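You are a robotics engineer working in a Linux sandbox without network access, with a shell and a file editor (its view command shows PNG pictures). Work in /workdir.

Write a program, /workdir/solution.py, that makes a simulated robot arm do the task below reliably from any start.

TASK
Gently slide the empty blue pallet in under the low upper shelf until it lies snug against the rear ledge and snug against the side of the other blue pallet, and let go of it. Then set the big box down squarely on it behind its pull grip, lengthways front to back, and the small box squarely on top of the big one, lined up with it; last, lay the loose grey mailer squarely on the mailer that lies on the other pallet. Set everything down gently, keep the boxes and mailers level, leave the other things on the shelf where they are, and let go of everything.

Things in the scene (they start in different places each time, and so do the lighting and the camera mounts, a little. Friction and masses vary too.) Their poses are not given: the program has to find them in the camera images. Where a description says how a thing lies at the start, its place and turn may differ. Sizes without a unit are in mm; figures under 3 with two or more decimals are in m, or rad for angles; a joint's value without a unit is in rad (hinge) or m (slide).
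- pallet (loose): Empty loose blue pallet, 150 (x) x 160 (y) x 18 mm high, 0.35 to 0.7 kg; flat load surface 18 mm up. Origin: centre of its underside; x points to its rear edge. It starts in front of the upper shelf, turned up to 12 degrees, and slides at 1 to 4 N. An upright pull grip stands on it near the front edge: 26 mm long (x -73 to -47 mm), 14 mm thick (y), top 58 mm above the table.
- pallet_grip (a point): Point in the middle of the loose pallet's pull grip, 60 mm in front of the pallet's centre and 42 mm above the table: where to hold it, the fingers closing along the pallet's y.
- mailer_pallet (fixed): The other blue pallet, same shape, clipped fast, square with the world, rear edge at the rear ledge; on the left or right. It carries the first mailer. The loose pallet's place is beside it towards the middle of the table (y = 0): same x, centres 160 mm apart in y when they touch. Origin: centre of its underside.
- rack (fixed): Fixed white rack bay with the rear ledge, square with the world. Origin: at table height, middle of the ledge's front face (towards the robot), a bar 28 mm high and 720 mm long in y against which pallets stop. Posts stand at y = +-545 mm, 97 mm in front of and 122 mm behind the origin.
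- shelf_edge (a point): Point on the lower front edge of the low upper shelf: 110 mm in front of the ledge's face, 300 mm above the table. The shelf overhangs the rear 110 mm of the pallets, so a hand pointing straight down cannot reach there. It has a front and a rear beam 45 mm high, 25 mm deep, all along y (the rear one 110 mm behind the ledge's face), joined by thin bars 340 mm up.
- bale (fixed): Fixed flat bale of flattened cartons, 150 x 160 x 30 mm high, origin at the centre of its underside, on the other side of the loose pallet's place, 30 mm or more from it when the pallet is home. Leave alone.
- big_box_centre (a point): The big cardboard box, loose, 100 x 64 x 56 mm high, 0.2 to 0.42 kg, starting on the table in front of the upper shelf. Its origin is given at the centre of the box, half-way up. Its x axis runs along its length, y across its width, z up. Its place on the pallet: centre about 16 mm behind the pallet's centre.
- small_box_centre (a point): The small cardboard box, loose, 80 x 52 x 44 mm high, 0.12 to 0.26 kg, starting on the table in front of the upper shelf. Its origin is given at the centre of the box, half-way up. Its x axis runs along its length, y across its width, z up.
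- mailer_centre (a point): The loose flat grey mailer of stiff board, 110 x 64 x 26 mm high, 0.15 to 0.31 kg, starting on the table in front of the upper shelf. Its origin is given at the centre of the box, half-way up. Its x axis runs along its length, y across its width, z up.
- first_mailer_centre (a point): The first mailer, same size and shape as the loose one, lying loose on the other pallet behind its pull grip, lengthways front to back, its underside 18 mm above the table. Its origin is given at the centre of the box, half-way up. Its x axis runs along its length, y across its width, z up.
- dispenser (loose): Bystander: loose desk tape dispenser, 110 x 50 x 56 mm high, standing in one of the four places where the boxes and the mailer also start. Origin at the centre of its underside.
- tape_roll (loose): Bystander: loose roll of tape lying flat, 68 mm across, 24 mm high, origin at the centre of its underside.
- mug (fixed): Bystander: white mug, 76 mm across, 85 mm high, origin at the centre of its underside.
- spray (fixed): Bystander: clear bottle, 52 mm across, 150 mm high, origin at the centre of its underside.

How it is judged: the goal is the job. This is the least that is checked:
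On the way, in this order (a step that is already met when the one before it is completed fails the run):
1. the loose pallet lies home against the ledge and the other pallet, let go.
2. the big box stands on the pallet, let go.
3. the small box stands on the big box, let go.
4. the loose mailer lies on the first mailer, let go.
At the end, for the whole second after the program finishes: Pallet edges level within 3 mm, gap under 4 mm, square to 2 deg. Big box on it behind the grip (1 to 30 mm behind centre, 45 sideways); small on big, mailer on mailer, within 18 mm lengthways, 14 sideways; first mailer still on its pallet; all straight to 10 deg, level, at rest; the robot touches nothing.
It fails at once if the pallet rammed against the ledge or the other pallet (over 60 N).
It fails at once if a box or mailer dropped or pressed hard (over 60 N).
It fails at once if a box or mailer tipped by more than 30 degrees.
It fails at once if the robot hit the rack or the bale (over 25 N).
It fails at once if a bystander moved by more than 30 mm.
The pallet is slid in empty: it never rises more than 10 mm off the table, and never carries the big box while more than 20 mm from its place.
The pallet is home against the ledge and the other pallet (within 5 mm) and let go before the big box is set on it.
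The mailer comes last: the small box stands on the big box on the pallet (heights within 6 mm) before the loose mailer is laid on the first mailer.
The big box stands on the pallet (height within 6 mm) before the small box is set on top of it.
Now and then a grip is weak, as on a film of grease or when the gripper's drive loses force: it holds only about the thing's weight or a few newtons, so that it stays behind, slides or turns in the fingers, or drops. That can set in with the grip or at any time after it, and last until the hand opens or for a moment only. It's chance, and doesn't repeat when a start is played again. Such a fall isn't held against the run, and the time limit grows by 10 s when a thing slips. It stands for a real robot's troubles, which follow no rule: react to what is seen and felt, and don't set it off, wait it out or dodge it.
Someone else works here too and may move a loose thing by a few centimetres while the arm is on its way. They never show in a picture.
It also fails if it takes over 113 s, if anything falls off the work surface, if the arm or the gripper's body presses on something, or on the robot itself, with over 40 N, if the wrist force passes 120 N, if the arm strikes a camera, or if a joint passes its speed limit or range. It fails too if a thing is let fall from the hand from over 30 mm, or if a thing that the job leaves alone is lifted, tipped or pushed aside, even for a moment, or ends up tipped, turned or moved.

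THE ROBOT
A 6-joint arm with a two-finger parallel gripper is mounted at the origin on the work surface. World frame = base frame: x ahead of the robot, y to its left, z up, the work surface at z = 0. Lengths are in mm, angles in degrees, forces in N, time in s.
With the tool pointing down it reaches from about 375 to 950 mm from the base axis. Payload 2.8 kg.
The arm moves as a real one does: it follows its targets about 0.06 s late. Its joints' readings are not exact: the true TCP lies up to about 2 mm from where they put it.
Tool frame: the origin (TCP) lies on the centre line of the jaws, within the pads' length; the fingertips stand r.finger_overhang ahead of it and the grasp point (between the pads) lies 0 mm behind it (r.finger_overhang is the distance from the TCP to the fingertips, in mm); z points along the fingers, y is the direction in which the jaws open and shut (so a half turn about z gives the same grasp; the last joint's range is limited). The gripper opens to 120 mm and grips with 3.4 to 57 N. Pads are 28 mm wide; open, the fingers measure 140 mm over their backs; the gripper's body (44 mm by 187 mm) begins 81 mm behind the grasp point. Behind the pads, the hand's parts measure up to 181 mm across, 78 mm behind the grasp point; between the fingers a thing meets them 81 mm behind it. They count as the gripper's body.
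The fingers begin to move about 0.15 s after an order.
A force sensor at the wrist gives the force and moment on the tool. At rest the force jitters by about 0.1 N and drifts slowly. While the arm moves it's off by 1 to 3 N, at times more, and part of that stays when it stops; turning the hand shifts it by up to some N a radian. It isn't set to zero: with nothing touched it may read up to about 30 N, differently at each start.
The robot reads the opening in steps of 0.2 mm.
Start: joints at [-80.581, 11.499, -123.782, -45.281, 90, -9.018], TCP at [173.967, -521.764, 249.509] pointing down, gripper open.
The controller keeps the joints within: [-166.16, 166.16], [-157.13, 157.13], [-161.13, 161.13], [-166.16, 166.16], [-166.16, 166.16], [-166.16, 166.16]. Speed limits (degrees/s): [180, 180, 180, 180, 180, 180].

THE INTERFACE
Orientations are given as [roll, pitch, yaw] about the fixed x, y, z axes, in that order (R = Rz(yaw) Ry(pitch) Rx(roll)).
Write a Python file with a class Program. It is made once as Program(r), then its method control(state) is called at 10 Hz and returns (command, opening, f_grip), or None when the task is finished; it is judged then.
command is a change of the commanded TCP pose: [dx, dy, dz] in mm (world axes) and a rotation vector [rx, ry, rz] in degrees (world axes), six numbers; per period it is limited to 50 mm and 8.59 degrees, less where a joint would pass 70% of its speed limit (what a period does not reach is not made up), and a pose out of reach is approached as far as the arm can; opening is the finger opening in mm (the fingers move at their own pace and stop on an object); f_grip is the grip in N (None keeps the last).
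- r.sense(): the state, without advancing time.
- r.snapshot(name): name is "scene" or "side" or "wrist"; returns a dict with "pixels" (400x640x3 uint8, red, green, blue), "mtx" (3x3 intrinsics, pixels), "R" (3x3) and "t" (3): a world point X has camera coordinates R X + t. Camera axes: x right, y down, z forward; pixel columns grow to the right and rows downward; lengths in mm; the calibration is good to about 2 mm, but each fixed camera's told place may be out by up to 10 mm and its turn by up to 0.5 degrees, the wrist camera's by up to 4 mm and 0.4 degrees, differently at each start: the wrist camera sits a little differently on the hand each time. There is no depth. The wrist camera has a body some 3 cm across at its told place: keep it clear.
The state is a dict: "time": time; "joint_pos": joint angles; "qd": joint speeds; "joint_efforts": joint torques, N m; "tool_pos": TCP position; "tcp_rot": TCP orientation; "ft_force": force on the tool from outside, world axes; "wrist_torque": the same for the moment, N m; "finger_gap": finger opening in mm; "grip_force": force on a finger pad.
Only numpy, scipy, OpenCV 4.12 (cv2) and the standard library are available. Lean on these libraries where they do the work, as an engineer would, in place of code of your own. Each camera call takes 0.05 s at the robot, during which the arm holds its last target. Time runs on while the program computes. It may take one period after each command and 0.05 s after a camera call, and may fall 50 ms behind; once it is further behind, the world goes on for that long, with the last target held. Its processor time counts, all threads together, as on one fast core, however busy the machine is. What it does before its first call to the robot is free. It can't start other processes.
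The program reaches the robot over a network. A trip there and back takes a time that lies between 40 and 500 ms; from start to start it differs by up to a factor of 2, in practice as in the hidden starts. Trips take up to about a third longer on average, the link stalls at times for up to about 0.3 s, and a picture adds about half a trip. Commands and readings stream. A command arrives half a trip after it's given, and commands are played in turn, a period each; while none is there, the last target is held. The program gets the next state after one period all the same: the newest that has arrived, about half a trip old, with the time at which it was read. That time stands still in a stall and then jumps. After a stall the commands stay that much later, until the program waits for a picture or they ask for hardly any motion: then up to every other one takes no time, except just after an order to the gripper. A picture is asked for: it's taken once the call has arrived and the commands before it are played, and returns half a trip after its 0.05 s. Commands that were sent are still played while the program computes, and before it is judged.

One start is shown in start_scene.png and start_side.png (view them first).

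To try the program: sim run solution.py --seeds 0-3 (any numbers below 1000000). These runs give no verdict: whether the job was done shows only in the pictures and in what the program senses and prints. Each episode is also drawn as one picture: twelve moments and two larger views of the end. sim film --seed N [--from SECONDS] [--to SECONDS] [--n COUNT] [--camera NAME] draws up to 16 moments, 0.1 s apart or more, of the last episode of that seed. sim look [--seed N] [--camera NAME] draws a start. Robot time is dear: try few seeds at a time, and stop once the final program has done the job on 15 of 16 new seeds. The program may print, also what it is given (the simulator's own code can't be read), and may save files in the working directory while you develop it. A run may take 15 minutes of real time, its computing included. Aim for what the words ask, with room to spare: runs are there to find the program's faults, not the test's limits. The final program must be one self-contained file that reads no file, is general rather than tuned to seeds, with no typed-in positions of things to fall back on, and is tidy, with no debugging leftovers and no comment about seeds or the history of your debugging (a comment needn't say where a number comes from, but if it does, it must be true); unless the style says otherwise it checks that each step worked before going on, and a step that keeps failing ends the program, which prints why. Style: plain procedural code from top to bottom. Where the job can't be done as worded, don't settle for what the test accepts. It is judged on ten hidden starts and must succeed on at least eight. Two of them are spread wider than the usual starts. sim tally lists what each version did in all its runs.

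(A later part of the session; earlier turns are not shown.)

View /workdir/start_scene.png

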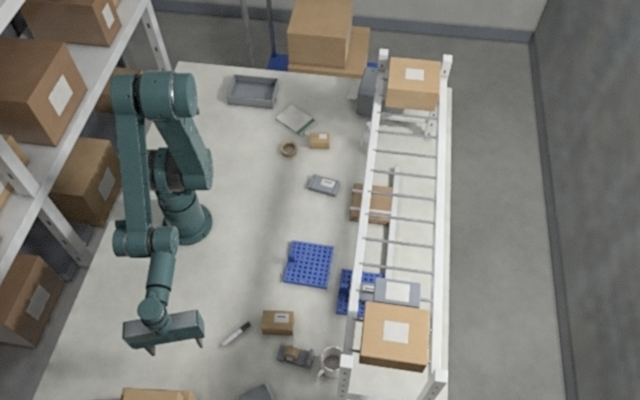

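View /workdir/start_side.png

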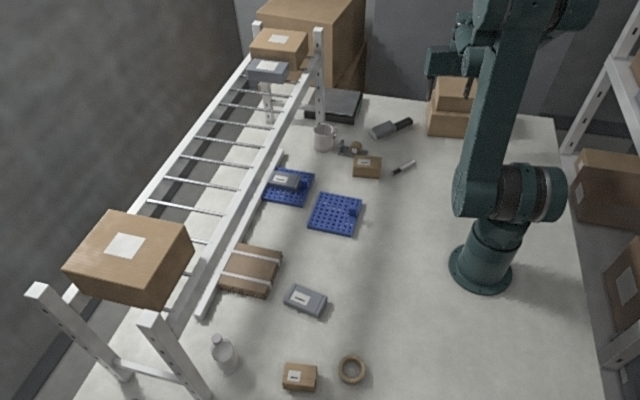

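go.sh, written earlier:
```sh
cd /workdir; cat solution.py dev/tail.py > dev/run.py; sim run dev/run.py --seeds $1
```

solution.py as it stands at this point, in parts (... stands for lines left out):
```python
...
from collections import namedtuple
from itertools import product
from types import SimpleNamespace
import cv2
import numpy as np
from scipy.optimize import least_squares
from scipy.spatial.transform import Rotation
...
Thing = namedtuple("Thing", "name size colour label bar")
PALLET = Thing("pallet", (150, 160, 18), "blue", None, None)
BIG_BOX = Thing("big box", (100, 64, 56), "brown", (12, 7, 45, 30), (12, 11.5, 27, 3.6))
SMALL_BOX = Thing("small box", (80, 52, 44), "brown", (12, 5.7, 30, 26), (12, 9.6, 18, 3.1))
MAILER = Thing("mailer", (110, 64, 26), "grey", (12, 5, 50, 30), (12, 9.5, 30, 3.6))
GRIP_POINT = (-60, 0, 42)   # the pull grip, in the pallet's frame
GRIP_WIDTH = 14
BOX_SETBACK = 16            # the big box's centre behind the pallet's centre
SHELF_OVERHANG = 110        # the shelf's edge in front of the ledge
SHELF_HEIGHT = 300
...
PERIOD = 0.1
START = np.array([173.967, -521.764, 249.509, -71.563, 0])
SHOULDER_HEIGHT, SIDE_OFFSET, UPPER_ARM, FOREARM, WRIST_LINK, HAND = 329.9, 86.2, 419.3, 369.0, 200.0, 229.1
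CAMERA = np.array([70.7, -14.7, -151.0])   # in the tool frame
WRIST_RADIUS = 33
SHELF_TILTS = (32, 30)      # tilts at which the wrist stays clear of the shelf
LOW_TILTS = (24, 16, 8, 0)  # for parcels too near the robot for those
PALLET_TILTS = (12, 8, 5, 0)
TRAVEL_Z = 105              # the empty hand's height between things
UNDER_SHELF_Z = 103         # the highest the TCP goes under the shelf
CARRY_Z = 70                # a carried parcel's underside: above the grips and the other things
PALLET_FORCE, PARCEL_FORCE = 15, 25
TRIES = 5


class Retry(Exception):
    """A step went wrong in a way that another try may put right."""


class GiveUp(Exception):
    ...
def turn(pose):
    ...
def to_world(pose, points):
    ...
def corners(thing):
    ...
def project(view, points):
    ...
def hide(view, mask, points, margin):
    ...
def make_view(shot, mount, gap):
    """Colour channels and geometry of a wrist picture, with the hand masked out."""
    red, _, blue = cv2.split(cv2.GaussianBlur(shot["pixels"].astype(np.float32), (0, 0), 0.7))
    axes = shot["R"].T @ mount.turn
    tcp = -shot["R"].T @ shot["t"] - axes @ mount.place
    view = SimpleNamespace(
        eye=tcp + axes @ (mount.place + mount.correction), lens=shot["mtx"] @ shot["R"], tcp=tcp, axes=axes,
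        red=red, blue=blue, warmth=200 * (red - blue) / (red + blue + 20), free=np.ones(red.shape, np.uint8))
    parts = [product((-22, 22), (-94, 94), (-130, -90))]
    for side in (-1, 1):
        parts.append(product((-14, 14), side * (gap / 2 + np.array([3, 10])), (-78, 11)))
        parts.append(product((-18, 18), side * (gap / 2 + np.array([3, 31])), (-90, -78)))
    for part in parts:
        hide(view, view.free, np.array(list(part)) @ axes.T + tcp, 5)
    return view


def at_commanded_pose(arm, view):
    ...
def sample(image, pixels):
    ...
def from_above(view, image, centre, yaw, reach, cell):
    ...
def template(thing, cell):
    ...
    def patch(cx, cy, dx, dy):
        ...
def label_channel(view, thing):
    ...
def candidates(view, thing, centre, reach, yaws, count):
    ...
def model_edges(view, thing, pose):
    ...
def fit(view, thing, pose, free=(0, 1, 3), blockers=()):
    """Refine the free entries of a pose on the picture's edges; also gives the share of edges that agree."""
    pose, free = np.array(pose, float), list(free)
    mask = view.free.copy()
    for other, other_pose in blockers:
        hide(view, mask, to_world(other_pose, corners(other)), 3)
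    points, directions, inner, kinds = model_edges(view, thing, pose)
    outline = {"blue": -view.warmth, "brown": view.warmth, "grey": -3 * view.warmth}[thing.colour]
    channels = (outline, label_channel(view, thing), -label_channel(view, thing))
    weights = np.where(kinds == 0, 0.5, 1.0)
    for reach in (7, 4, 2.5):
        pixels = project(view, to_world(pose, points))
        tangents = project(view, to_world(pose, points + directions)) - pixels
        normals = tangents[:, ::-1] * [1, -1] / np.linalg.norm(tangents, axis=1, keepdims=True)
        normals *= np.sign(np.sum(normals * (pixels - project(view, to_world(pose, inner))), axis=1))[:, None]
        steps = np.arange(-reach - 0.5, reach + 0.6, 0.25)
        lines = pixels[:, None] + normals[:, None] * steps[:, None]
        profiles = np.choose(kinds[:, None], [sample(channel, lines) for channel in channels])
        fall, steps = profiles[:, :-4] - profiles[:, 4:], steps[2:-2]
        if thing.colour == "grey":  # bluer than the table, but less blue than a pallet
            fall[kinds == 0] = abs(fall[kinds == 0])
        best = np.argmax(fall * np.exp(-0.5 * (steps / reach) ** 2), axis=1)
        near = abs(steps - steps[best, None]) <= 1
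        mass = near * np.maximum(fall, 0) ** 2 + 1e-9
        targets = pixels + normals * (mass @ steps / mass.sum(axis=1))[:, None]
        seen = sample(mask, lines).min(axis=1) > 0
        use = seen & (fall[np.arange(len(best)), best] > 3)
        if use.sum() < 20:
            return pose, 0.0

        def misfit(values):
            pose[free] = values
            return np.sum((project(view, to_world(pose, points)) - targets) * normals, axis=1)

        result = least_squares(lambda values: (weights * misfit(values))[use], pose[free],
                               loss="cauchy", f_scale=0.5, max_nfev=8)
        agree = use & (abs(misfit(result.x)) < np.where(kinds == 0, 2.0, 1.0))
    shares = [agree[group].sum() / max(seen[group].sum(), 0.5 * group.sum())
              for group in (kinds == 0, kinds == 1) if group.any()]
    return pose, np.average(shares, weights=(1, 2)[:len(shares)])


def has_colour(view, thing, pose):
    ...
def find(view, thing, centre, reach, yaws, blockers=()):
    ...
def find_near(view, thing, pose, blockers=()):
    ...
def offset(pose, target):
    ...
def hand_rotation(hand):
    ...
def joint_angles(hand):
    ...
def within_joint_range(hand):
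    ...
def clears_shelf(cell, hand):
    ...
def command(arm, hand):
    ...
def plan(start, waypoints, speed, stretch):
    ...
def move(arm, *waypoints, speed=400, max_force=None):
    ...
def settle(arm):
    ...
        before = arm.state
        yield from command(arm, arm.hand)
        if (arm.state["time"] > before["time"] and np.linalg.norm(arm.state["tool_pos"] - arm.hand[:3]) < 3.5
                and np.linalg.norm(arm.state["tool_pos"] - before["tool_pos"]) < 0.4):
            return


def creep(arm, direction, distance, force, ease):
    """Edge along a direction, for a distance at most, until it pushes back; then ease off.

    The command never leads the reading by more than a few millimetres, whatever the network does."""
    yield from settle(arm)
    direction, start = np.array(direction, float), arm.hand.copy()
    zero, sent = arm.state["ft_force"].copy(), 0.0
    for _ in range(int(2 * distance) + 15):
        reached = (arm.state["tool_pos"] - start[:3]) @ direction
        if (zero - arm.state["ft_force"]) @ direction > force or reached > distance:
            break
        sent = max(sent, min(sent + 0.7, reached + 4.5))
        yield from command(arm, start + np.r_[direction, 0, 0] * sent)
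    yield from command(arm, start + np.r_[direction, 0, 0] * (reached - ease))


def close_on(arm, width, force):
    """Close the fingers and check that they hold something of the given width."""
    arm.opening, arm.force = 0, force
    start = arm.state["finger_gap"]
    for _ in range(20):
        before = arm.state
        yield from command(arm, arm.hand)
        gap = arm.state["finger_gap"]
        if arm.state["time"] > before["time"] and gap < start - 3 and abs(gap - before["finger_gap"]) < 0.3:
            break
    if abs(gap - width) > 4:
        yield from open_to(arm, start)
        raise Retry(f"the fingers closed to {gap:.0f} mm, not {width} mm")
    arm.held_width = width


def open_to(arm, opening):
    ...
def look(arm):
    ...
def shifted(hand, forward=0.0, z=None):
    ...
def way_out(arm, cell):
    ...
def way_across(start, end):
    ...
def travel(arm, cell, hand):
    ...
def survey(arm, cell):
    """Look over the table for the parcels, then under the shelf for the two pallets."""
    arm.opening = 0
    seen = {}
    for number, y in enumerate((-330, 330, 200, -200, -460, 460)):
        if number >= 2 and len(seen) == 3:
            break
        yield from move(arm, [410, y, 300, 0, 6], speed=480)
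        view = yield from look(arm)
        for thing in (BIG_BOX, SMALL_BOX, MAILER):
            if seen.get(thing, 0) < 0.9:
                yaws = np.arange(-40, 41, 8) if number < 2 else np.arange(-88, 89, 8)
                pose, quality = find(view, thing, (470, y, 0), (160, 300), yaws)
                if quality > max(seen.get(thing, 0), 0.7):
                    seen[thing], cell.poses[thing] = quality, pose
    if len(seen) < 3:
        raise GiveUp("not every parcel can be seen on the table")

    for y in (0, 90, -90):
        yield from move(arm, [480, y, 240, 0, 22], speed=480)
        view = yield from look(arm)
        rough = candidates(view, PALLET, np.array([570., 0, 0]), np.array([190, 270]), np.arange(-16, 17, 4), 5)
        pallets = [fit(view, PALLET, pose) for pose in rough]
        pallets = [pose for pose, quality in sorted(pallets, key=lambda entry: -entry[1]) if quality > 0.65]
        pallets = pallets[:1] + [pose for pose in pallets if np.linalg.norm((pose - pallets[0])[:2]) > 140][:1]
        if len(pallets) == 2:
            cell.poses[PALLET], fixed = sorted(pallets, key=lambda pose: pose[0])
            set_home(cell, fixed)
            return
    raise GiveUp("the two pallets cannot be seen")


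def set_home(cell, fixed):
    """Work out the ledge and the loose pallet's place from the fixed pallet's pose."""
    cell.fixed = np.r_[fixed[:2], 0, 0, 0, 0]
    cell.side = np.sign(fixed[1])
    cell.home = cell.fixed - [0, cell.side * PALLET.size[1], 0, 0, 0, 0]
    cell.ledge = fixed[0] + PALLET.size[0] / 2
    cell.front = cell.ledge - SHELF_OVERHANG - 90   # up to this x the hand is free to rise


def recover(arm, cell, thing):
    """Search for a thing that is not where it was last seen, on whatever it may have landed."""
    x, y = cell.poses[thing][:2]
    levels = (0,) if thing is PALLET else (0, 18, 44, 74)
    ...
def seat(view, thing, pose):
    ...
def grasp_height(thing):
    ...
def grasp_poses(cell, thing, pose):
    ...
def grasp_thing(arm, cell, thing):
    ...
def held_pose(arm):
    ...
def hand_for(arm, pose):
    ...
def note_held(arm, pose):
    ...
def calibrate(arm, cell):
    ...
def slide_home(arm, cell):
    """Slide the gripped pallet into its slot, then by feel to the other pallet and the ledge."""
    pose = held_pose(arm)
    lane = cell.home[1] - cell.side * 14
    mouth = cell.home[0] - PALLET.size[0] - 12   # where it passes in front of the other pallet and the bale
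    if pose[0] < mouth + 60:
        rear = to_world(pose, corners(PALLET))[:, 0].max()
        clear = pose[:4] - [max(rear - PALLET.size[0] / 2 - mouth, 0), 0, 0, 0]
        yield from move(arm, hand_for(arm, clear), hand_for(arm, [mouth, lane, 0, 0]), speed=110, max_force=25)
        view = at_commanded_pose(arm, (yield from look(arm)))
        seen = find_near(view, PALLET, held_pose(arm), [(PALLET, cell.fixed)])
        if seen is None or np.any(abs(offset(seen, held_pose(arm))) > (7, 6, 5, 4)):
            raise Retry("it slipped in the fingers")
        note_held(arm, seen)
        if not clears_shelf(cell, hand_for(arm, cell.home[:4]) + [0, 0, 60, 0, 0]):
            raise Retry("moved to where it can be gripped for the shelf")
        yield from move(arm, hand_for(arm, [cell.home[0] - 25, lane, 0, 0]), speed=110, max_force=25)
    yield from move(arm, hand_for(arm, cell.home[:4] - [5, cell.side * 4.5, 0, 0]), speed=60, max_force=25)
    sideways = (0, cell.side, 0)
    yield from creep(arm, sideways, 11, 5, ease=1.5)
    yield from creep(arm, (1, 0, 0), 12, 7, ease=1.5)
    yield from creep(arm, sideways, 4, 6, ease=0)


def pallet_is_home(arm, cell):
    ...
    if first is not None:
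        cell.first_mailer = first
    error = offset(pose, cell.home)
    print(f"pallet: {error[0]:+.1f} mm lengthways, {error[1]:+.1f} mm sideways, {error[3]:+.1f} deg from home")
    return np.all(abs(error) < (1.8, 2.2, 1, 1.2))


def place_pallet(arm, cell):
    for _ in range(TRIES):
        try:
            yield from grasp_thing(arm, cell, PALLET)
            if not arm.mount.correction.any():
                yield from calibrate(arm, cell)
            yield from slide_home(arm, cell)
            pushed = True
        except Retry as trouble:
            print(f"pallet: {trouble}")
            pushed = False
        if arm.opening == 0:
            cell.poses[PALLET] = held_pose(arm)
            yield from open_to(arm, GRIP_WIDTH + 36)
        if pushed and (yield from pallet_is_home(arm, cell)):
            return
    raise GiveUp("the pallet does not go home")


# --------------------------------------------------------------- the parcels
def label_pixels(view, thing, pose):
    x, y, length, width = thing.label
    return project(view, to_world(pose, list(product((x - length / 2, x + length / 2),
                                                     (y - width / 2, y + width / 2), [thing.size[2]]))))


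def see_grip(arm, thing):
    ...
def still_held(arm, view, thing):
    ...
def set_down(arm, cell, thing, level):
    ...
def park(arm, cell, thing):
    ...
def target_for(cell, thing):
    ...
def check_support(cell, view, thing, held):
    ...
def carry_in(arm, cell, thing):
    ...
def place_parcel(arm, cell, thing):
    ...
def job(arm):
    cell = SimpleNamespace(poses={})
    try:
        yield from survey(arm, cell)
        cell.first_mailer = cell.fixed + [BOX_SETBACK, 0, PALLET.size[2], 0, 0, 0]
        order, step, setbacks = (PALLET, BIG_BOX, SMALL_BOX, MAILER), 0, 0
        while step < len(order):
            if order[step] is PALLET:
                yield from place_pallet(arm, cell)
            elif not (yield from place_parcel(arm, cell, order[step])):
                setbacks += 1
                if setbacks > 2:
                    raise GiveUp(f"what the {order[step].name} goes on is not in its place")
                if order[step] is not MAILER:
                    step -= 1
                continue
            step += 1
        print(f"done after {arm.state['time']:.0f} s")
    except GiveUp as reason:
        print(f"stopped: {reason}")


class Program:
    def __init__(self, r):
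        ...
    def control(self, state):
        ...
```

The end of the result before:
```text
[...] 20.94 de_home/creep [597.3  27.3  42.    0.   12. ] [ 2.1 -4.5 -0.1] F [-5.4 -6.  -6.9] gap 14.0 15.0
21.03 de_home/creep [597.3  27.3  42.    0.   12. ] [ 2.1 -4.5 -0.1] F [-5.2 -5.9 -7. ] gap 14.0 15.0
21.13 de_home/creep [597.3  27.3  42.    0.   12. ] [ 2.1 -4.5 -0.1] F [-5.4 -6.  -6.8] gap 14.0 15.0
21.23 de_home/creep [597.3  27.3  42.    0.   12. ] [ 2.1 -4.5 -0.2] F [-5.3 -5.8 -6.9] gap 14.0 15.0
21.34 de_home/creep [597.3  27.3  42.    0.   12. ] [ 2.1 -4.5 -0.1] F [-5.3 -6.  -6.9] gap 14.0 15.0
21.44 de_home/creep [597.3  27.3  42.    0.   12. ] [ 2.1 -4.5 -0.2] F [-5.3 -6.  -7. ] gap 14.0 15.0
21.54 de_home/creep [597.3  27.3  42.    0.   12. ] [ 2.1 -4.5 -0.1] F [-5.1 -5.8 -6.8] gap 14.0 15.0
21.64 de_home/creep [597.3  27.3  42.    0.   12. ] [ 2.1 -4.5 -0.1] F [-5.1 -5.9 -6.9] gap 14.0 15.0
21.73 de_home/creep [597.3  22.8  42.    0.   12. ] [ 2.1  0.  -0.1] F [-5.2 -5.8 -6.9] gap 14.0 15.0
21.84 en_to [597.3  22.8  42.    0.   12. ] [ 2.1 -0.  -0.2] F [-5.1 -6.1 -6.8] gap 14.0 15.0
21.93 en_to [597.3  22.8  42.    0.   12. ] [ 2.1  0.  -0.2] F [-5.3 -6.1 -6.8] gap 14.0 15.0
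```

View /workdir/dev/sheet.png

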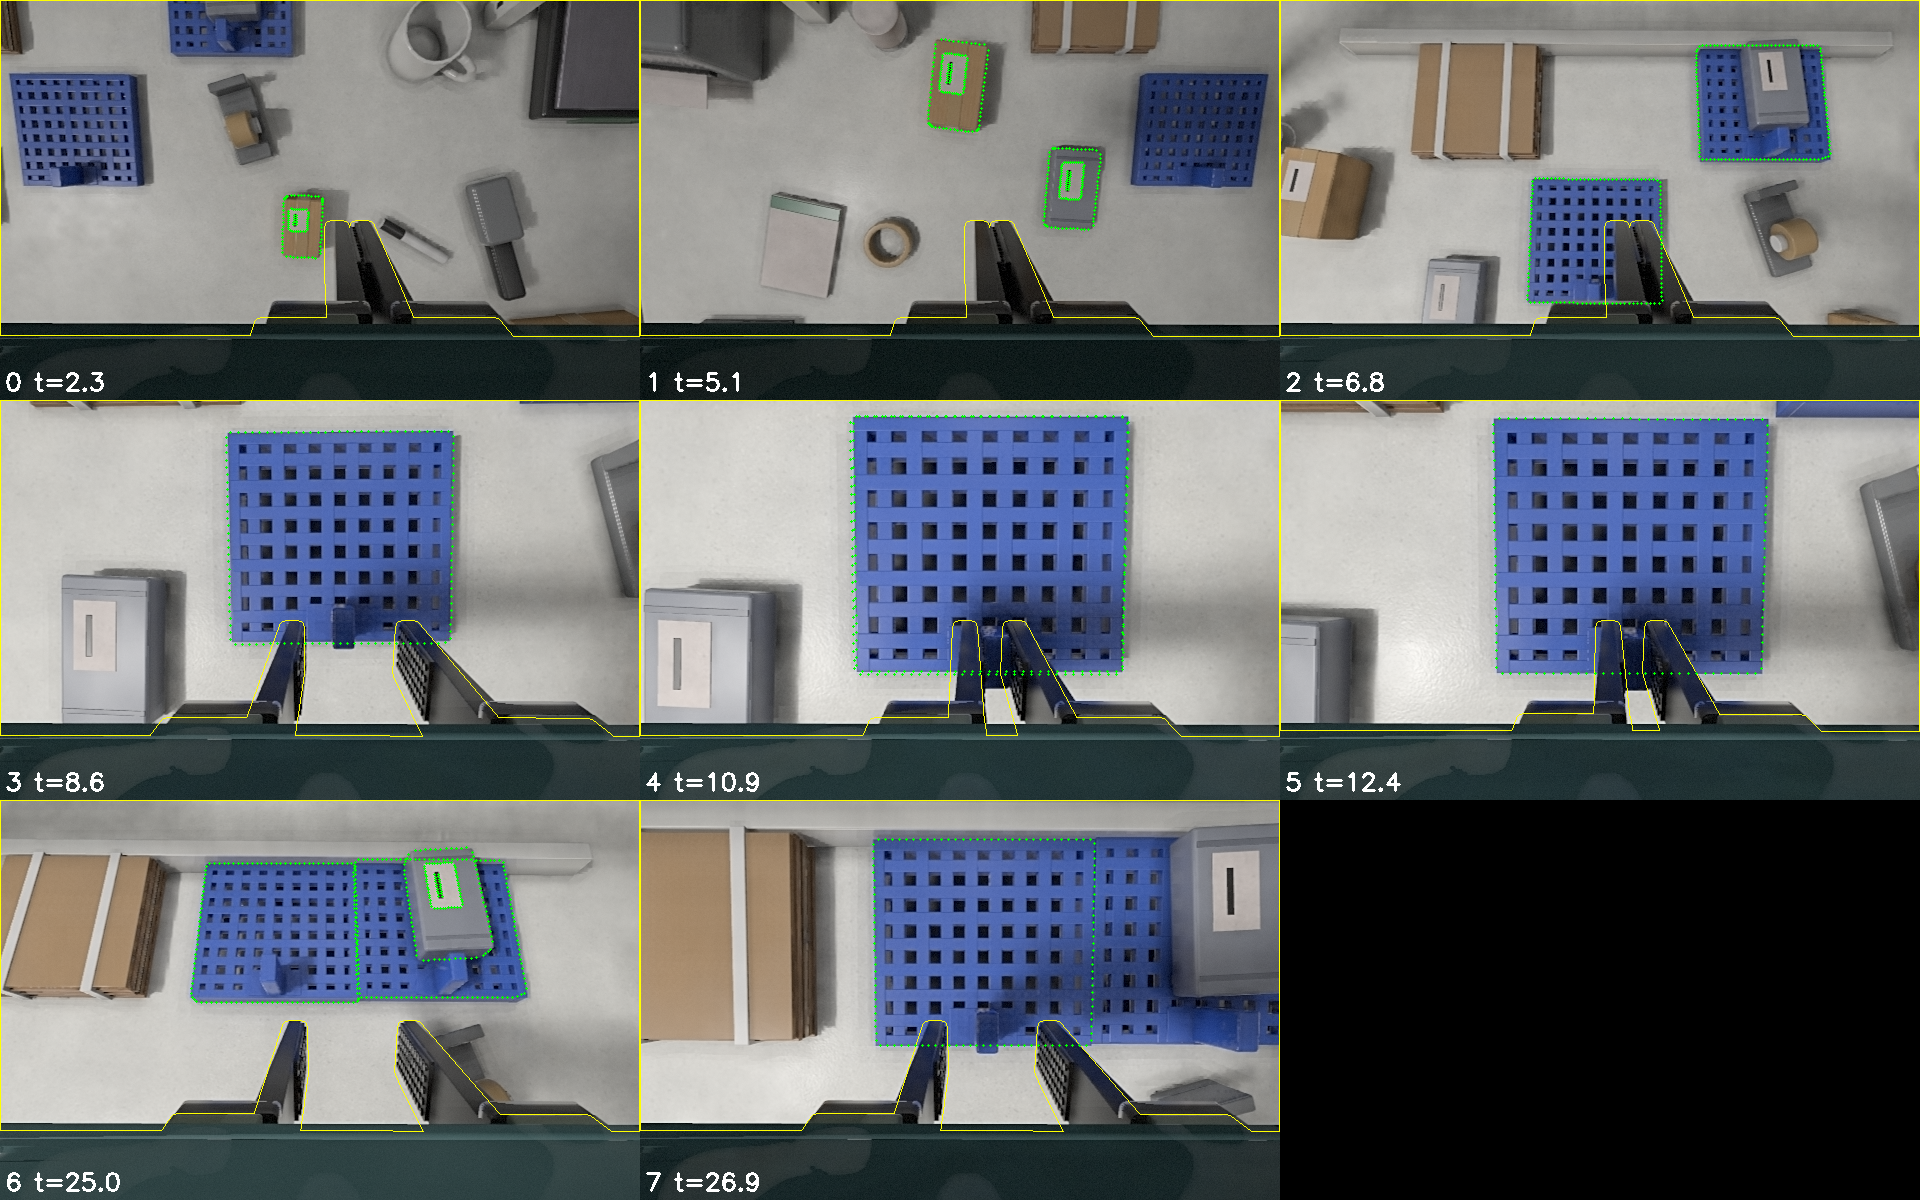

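```bash
cd /workdir; cat > dev/t3.py <<'E'
import sys,pickle,numpy as np; sys.path[:0]=['.']
from solution import *
np.set_printoptions(precision=1,suppress=True,linewidth=190)
for f in sys.argv[1:]:
    L=pickle.load(open(f,'rb')); print(f)
    prev=None
    for st,h,o,n in L['log']:
        if prev and 'slide_home/creep' in n and prev[1][0]-h[0]>2: print('  ledge at',st['tool_pos'],st['ft_force'])
        prev=st,h
    E=L['ev']
    for i,e in enumerate(E):
        if e[3]=='pallet' and tuple(e[4])==(0,1):
            t,shot,a=L['pics'][e[2]]; v=make_view(shot,*a); lo=E[i-1][6]; m=E[i+1][6]
            fx=lo.copy(); fx[1]=e[6][1]; fx[3]=0
            b=[(MAILER,m)]
            f1,q1=fit(v,PALLET,fx,blockers=b+[(PALLET,lo)])
            rear=[(PALLET,p+[110,0,0,0,0,0]) for p in (lo+[0,8,0,0,0,0],lo-[0,8,0,0,0,0],fx+[0,8,0,0,0,0],fx-[0,8,0,0,0,0])]
            f2,q2=fit(v,PALLET,fx,blockers=b+rear+[(PALLET,lo)]); l2,q3=fit(v,PALLET,lo,blockers=rear+[(PALLET,f2)])
            s=np.sign(fx[1]); c=lambda l,f:(to_world(l,[(-75,s*80,0)])-to_world(f,[(-75,-s*80,0)]))[0][:2]*[1,-s]
            print(' ',lo[:4],f1[:4],round(q1,2),c(lo,f1),'|',l2[:4],f2[:4],round(q2,2),round(q3,2),c(l2,f2))
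E
python3 dev/t3.py dev/log_21704*.pkl
```

```text
dev/log_2170459.pkl
  ledge at [598.8  22.8  42. ] [-15.   -1.4   0.5]
  ledge at [599.9  22.8  41.8] [-8.8 -4.6 -2. ]
  ledge at [600.1  22.8  41.8] [-12.7  -4.7   1.1]
  ledge at [600.1  22.8  41.8] [-10.   -4.9  -2.5]
  ledge at [600.1  22.8  41.8] [-11.8  -4.7   0.2]
  [659.4  22.3   0.   -0.3] [660.8 180.    0.   -0.6] 1.0 [-0.2 -1.9] | [659.8  22.4   0.   -0.4] [661.2 180.1   0.   -0.5] 0.81 0.81 [-0.1 -2.1]
  [658.2  22.3   0.   -0.3] [660.8 180.    0.   -0.6] 1.0 [-1.3 -2. ] | [658.6  22.4   0.   -0.3] [661.1 180.    0.   -0.5] 0.81 0.81 [-1.4 -2. ]
  [658.3  22.3   0.   -0.3] [660.8 180.    0.   -0.6] 1.0 [-1.4 -1.9] | [658.7  22.4   0.   -0.3] [661.  180.1   0.   -0.5] 0.81 0.81 [-1.2 -2. ]
  [658.3  22.3   0.   -0.3] [660.8 180.    0.   -0.6] 1.0 [-1.4 -1.9] | [658.7  22.4   0.   -0.3] [661.1 180.1   0.   -0.5] 0.81 0.81 [-1.3 -1.9]
  [658.3  22.3   0.   -0.2] [660.8 180.    0.   -0.6] 1.0 [-1.4 -1.9] | [658.6  22.4   0.   -0.3] [661.1 180.    0.   -0.5] 0.81 0.81 [-1.3 -2.1]
dev/log_2170461.pkl
  ledge at [600.3  17.7  42.1] [-12.3   1.2   8.1]
  [660.5  18.1   0.   -0.1] [661.1 177.4   0.   -0.3] 1.0 [-0.2 -0.5] | [660.9  18.    0.   -0. ] [661.3 177.5   0.   -0.2] 0.81 0.81 [-0.  -0.3]
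dev/log_2170462.pkl
  ledge at [620.  -32.8  40.7] [-11.3  -2.9   7.8]
  ledge at [621.8 -31.7  41.9] [ -1.3 -10.3  -1.4]
  ledge at [611.3 -32.8  41.8] [-15.1  -7.5   6.5]
  ledge at [611.3 -32.8  41.8] [-13.6  -7.8   5.6]
  ledge at [611.3 -32.8  41.8] [-14.9  -8.2   8.4]
  [669.3 -33.3   0.   -0. ] [ 670.5 -193.7    0.    -0.1] 1.0 [-1.4  0.3] | [669.4 -33.3   0.   -0.1] [ 670.7 -193.7    0.    -0.1] 0.81 0.83 [-1.4  0.4]
  [669.7 -33.2   0.   -0. ] [ 670.5 -193.7    0.    -0.1] 1.0 [-1.1  0.4] | [670.2 -33.2   0.    0. ] [ 673.2 -193.1    0.     1.4] 0.79 0.83 [-0.9  1.8]
  [669.9 -33.4   0.   -0.2] [ 670.5 -193.7    0.    -0.1] 1.0 [-1.   0.3] | [670.2 -33.3   0.    0. ] [ 674.8 -193.8    0.    -0.1] 0.78 0.83 [-4.8  0.3]
  [670.  -33.4   0.   -0.1] [ 670.5 -193.8    0.    -0.1] 1.0 [-1.   0.4] | [670.2 -33.3   0.   -0. ] [ 674.8 -193.8    0.    -0.1] 0.78 0.83 [-4.8  0.4]
  [669.8 -33.3   0.   -0.2] [ 670.5 -193.7    0.    -0.2] 1.0 [-1.2  0.4] | [670.2 -33.3   0.    0. ] [ 674.7 -193.8    0.     0.1] 0.78 0.83 [-4.4  0.6]
dev/log_2170464.pkl
  ledge at [608.3 -31.5  42.1] [-20.5   5.2   8.2]
  [669.8 -32.1   0.   -0. ] [ 670.4 -191.6    0.     0.1] 1.0 [-0.5 -0.3] | [670.1 -32.1   0.   -0.2] [ 670.5 -191.6    0.     0.1] 0.83 0.81 [-0.6 -0.2]
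```

```bash
cd /workdir; cat > dev/ed.py <<'E'
s=open('/workdir/solution.py').read()
def sub(a,b,new):
    global s
    i=s.index(a); j=s.index(b,i); s=s[:i]+new+s[j:]
def rep(a,b):
    global s
    assert a in s,a
    s=s.replace(a,b)
def save(): open('/workdir/solution.py','w').write(s)
E
python3 - <<'E'
exec(open('dev/ed.py').read())
rep("(-130, -90))]","(-130, -83))]"); rep("(-90, -78))","(-83, -73))")
rep('''{"blue": -view.warmth,''','''{"blue": np.minimum(-view.warmth, 55),''')
sub("def creep","def close_on",'''def creep(arm, direction, distance, force, ease):
    """Edge along a direction, for a distance at most; tells whether it pushed back with the given force.

    The command never leads the reading by more than a few millimetres, whatever the network does,
    and ends `ease` short of the last reading."""
    yield from settle(arm)
    direction, start = np.array(direction) / np.linalg.norm(direction), arm.hand.copy()
    zero, sent = arm.state["ft_force"].copy(), 0.0
    for _ in range(int(2 * distance) + 15):
        reached = (arm.state["tool_pos"] - start[:3]) @ direction
        felt = (zero - arm.state["ft_force"]) @ direction > force
        if felt or reached > distance:
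            break
        sent = max(sent, min(sent + 0.7, reached + 4.5))
        yield from command(arm, start + np.r_[direction, 0, 0] * sent)
    yield from command(arm, start + np.r_[direction, 0, 0] * min(sent, reached - ease))
    return felt


''')
sub("    sideways = (0","def place_pallet",'''    at_side = yield from creep(arm, (0, cell.side, 0), 11, 5, ease=1.5)
    arm.force = NUDGE_FORCE
    at_ledge = yield from creep(arm, (1, 0.2 * cell.side, 0), 12, 7, ease=-3)
    return at_side and at_ledge


def pallet_is_home(arm, cell, felt):
    """Look at the seam between the pallets; the picture has to be stricter if the contacts were not felt."""
    yield from travel(arm, cell, np.array([cell.front - 25, cell.home[1] + cell.side * 60, 135, 0, 30]))
    view = yield from look(arm)
    pose = find_near(view, PALLET, cell.poses[PALLET], [(PALLET, cell.fixed)])
    if pose is None:
        return False
    cell.poses[PALLET] = pose
    fixed = see_fixed(cell, view, cell.fixed, [(PALLET, pose)])
    corner = np.array([[-PALLET.size[0] / 2, cell.side * PALLET.size[1] / 2, 0]])
    step, across, _ = (to_world(fixed, corner * [1, -1, 1]) - to_world(pose, corner))[0]
    gap, skew = across * cell.side, pose[3] - fixed[3]
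    print(f"pallet: step {step:+.1f} mm, gap {gap:+.1f} mm, skew {skew:+.1f} deg, contacts felt: {felt}")
    if abs(step) > (2.3 if felt else 1.6) or gap > (2.5 if felt else 1.6) or abs(skew) > 1.2:
        return False
    cell.home[:2] = pose[:2]
    return True


''')
sub("def place_pallet","# --------------------------------------------------------------- the parcels",'''def place_pallet(arm, cell):
    for _ in range(TRIES):
        felt = None
        try:
            yield from grasp_thing(arm, cell, PALLET)
            if not arm.mount.correction.any():
                yield from calibrate(arm, cell)
            felt = yield from slide_home(arm, cell)
        except Retry as trouble:
            print(f"pallet: {trouble}")
        if arm.opening == 0:
            cell.poses[PALLET] = held_pose(arm)
            yield from open_to(arm, GRIP_WIDTH + 36)
        if felt is not None and (yield from pallet_is_home(arm, cell, felt)):
            return
    raise GiveUp("the pallet does not go home")


''')
rep("PALLET_FORCE, PARCEL_FORCE = 15, 25\n","PALLET_FORCE, PARCEL_FORCE = 15, 25\nNUDGE_FORCE = 9             # so light that the pads slide before the pallet presses hard on the ledge\n")
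sub("        pallets = [fit(view","def set_home",'''        pallets = [fit(view, PALLET, pose) for pose in rough]
        pallets = [pose for pose, quality in sorted(pallets, key=lambda entry: -entry[1]) if quality > 0.55]
        pallets = pallets[:1] + [pose for pose in pallets if np.linalg.norm((pose - pallets[0])[:2]) > 140][:1]
        if len(pallets) == 2:
            cell.poses[PALLET], fixed = sorted(pallets, key=lambda pose: pose[0])
            cell.first_mailer = np.r_[fixed[0] + BOX_SETBACK, fixed[1], PALLET.size[2], 0, 0, 0]
            see_fixed(cell, view, fixed, [(PALLET, cell.poses[PALLET])])
            return
    raise GiveUp("the two pallets cannot be seen")


def see_fixed(cell, view, rough, blockers):
    """Measure the first mailer and the fixed pallet under it; gives the pallet's pose as seen."""
    first = find_near(view, MAILER, cell.first_mailer)
    if first is not None:
        cell.first_mailer = first
    fixed, quality = fit(view, PALLET, rough, blockers=blockers + [(MAILER, cell.first_mailer)])
    fixed = fixed if quality > 0.6 else rough
    set_home(cell, fixed)
    return fixed


''')
rep("        cell.first_mailer = cell.fixed + [BOX_SETBACK, 0, PALLET.size[2], 0, 0, 0]\n","")
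save()
E
sed -i 's/ | /|/' dev/t3.py; python3 dev/t3.py dev/log_21704*.pkl | grep -v ledge; bash dev/go.sh 5-8
```

```text
dev/log_2170459.pkl
  [659.4  22.3   0.   -0.3] [660.8 180.    0.   -0.6] 1.0 [-0.2 -2. ] | [659.8  22.3   0.   -0.4] [661.2 180.1   0.   -0.5] 0.81 0.81 [-0.1 -2.1]
  [658.2  22.3   0.   -0.3] [660.8 180.    0.   -0.6] 1.0 [-1.3 -2. ] | [658.6  22.4   0.   -0.3] [661.  180.1   0.   -0.5] 0.81 0.81 [-1.4 -2. ]
  [658.3  22.3   0.   -0.3] [660.8 180.    0.   -0.6] 1.0 [-1.4 -1.9] | [658.7  22.4   0.   -0.3] [661.  180.1   0.   -0.5] 0.81 0.81 [-1.2 -2. ]
  [658.3  22.3   0.   -0.3] [660.8 180.    0.   -0.6] 1.0 [-1.4 -1.9] | [658.7  22.4   0.   -0.3] [661.1 180.1   0.   -0.5] 0.81 0.81 [-1.3 -1.9]
  [658.3  22.3   0.   -0.2] [660.8 180.    0.   -0.5] 1.0 [-1.5 -1.9] | [658.6  22.4   0.   -0.3] [661.1 180.    0.   -0.5] 0.81 0.81 [-1.4 -2.1]
dev/log_2170461.pkl
  [660.5  18.1   0.   -0.1] [661.1 177.4   0.   -0.2] 1.0 [-0.3 -0.5] | [660.9  17.9   0.   -0. ] [661.3 177.5   0.   -0.2] 0.81 0.81 [ 0.  -0.2]
dev/log_2170462.pkl
  [669.3 -33.3   0.   -0. ] [ 670.6 -194.2    0.    -0.2] 1.0 [-1.6  0.6] | [669.4 -33.1   0.   -0. ] [ 670.7 -194.1    0.    -0.1] 0.81 0.83 [-1.5  1. ]
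  [669.7 -33.2   0.   -0. ] [ 670.6 -194.2    0.    -0.2] 1.0 [-1.2  0.8] | [670.2 -32.9   0.    0. ] [ 670.7 -194.1    0.    -0.1] 0.81 0.83 [-0.6  1.1]
  [669.9 -33.4   0.   -0.2] [ 670.6 -194.2    0.    -0.2] 1.0 [-1.1  0.8] | [670.2 -33.1   0.    0. ] [ 670.7 -194.1    0.    -0.1] 0.81 0.83 [-0.6  0.9]
  [670.  -33.4   0.   -0.1] [ 670.6 -194.2    0.    -0.1] 1.0 [-1.   0.8] | [670.2 -33.1   0.    0. ] [ 670.8 -194.1    0.     0.1] 0.73 0.83 [-0.5  1.1]
  [669.8 -33.3   0.   -0.2] [ 670.6 -194.2    0.    -0.2] 1.0 [-1.2  0.8] | [670.2 -33.    0.    0. ] [ 670.7 -194.1    0.    -0.1] 0.79 0.83 [-0.6  0.9]
dev/log_2170464.pkl
  [669.8 -32.1   0.   -0. ] [ 670.4 -191.6    0.     0.2] 1.0 [-0.4 -0.2] | [670.1 -32.1   0.   -0.2] [ 670.5 -191.7    0.     0.1] 0.83 0.81 [-0.6 -0.1]
seed 5: ran (66.84 s, 0.68 s of it while the program computed)
  peaks (forces smoothed over 0.04 s; joint_speed as a share of its limit): {'wrist_N': 21.42, 'joint_speed': 0.49}
  printed:
    dev/log_2172773.pkl
    pallet: step +0.2 mm, gap +1.0 mm, skew -0.4 deg, contacts felt: True
    big box: +1.0 mm lengthways, -1.6 mm sideways, -0.2 deg from its place
    small box: +2.0 mm lengthways, -0.6 mm sideways, +0.8 deg from its place
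    mailer: +1.1 mm lengthways, +0.0 mm sideways, +0.2 deg from its place
    done after 65 s
    minJ3 -157.0 minJ4 -162.6 corr [ 0.5 -1.6 -2.2]
seed 6: ran (62.53 s, 1.12 s of it while the program computed)
  peaks (forces smoothed over 0.04 s; joint_speed as a share of its limit): {'wrist_N': 20.72, 'joint_speed': 0.5}
  printed:
    dev/log_2172814.pkl
    pallet: step +4.3 mm, gap -1.3 mm, skew -0.2 deg, contacts felt: True
    pallet: step +4.3 mm, gap -1.6 mm, skew -0.0 deg, contacts felt: True
    pallet: step +4.0 mm, gap -1.3 mm, skew -0.2 deg, contacts felt: True
    pallet: step +4.1 mm, gap -1.4 mm, skew -0.2 deg, contacts felt: True
    pallet: step +4.4 mm, gap -1.6 mm, skew -0.0 deg, contacts felt: True
    stopped: the pallet does not go home
    minJ3 -151.0 minJ4 -132.9 corr [-0.3 -1.6  1.3]
seed 7: ran (84.98 s, 4.34 s of it while the program computed)
  peaks (forces smoothed over 0.04 s; joint_speed as a share of its limit): {'wrist_N': 16.88, 'joint_speed': 0.54}
  printed:
    dev/log_2172808.pkl
    pallet: step +0.1 mm, gap -1.3 mm, skew +0.2 deg, contacts felt: True
    big box: +0.4 mm lengthways, -0.8 mm sideways, -0.4 deg from its place
    small box: +0.1 mm lengthways, +0.2 mm sideways, +0.1 deg from its place
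    mailer: -9.3 mm lengthways, +7.9 mm sideways, -1.8 deg from its place
    stopped: the mailer is never where it was last seen
    minJ3 -155.4 minJ4 -162.9 corr [ 0.1  0.4 -0.5]
seed 8: ran (76.78 s, 1.08 s of it while the program computed)
  peaks (forces smoothed over 0.04 s; joint_speed as a share of its limit): {'wrist_N': 21.38, 'joint_speed': 0.49}; upsets: ['pallet was moved 16 mm at 7.9 s']
  printed:
    dev/log_2172814.pkl
    pallet: step +0.2 mm, gap -1.0 mm, skew -0.3 deg, contacts felt: True
    big box: -0.4 mm lengthways, -2.0 mm sideways, -1.2 deg from its place
    small box: it slipped on lifting
    small box: -0.5 mm lengthways, -0.2 mm sideways, -1.6 deg from its place
    mailer: -0.5 mm lengthways, -0.3 mm sideways, +0.2 deg from its place
    done after 75 s
    minJ3 -157.4 minJ4 -156.6 corr [ 0.1  0.7 -0.7]
seed 5 drawn, picture: /workdir/pics/film_17_5.png
seed 6 drawn, picture: /workdir/pics/film_17_6.png
seed 7 drawn, picture: /workdir/pics/film_17_7.png
seed 8 drawn, picture: /workdir/pics/film_17_8.png
4 run
```

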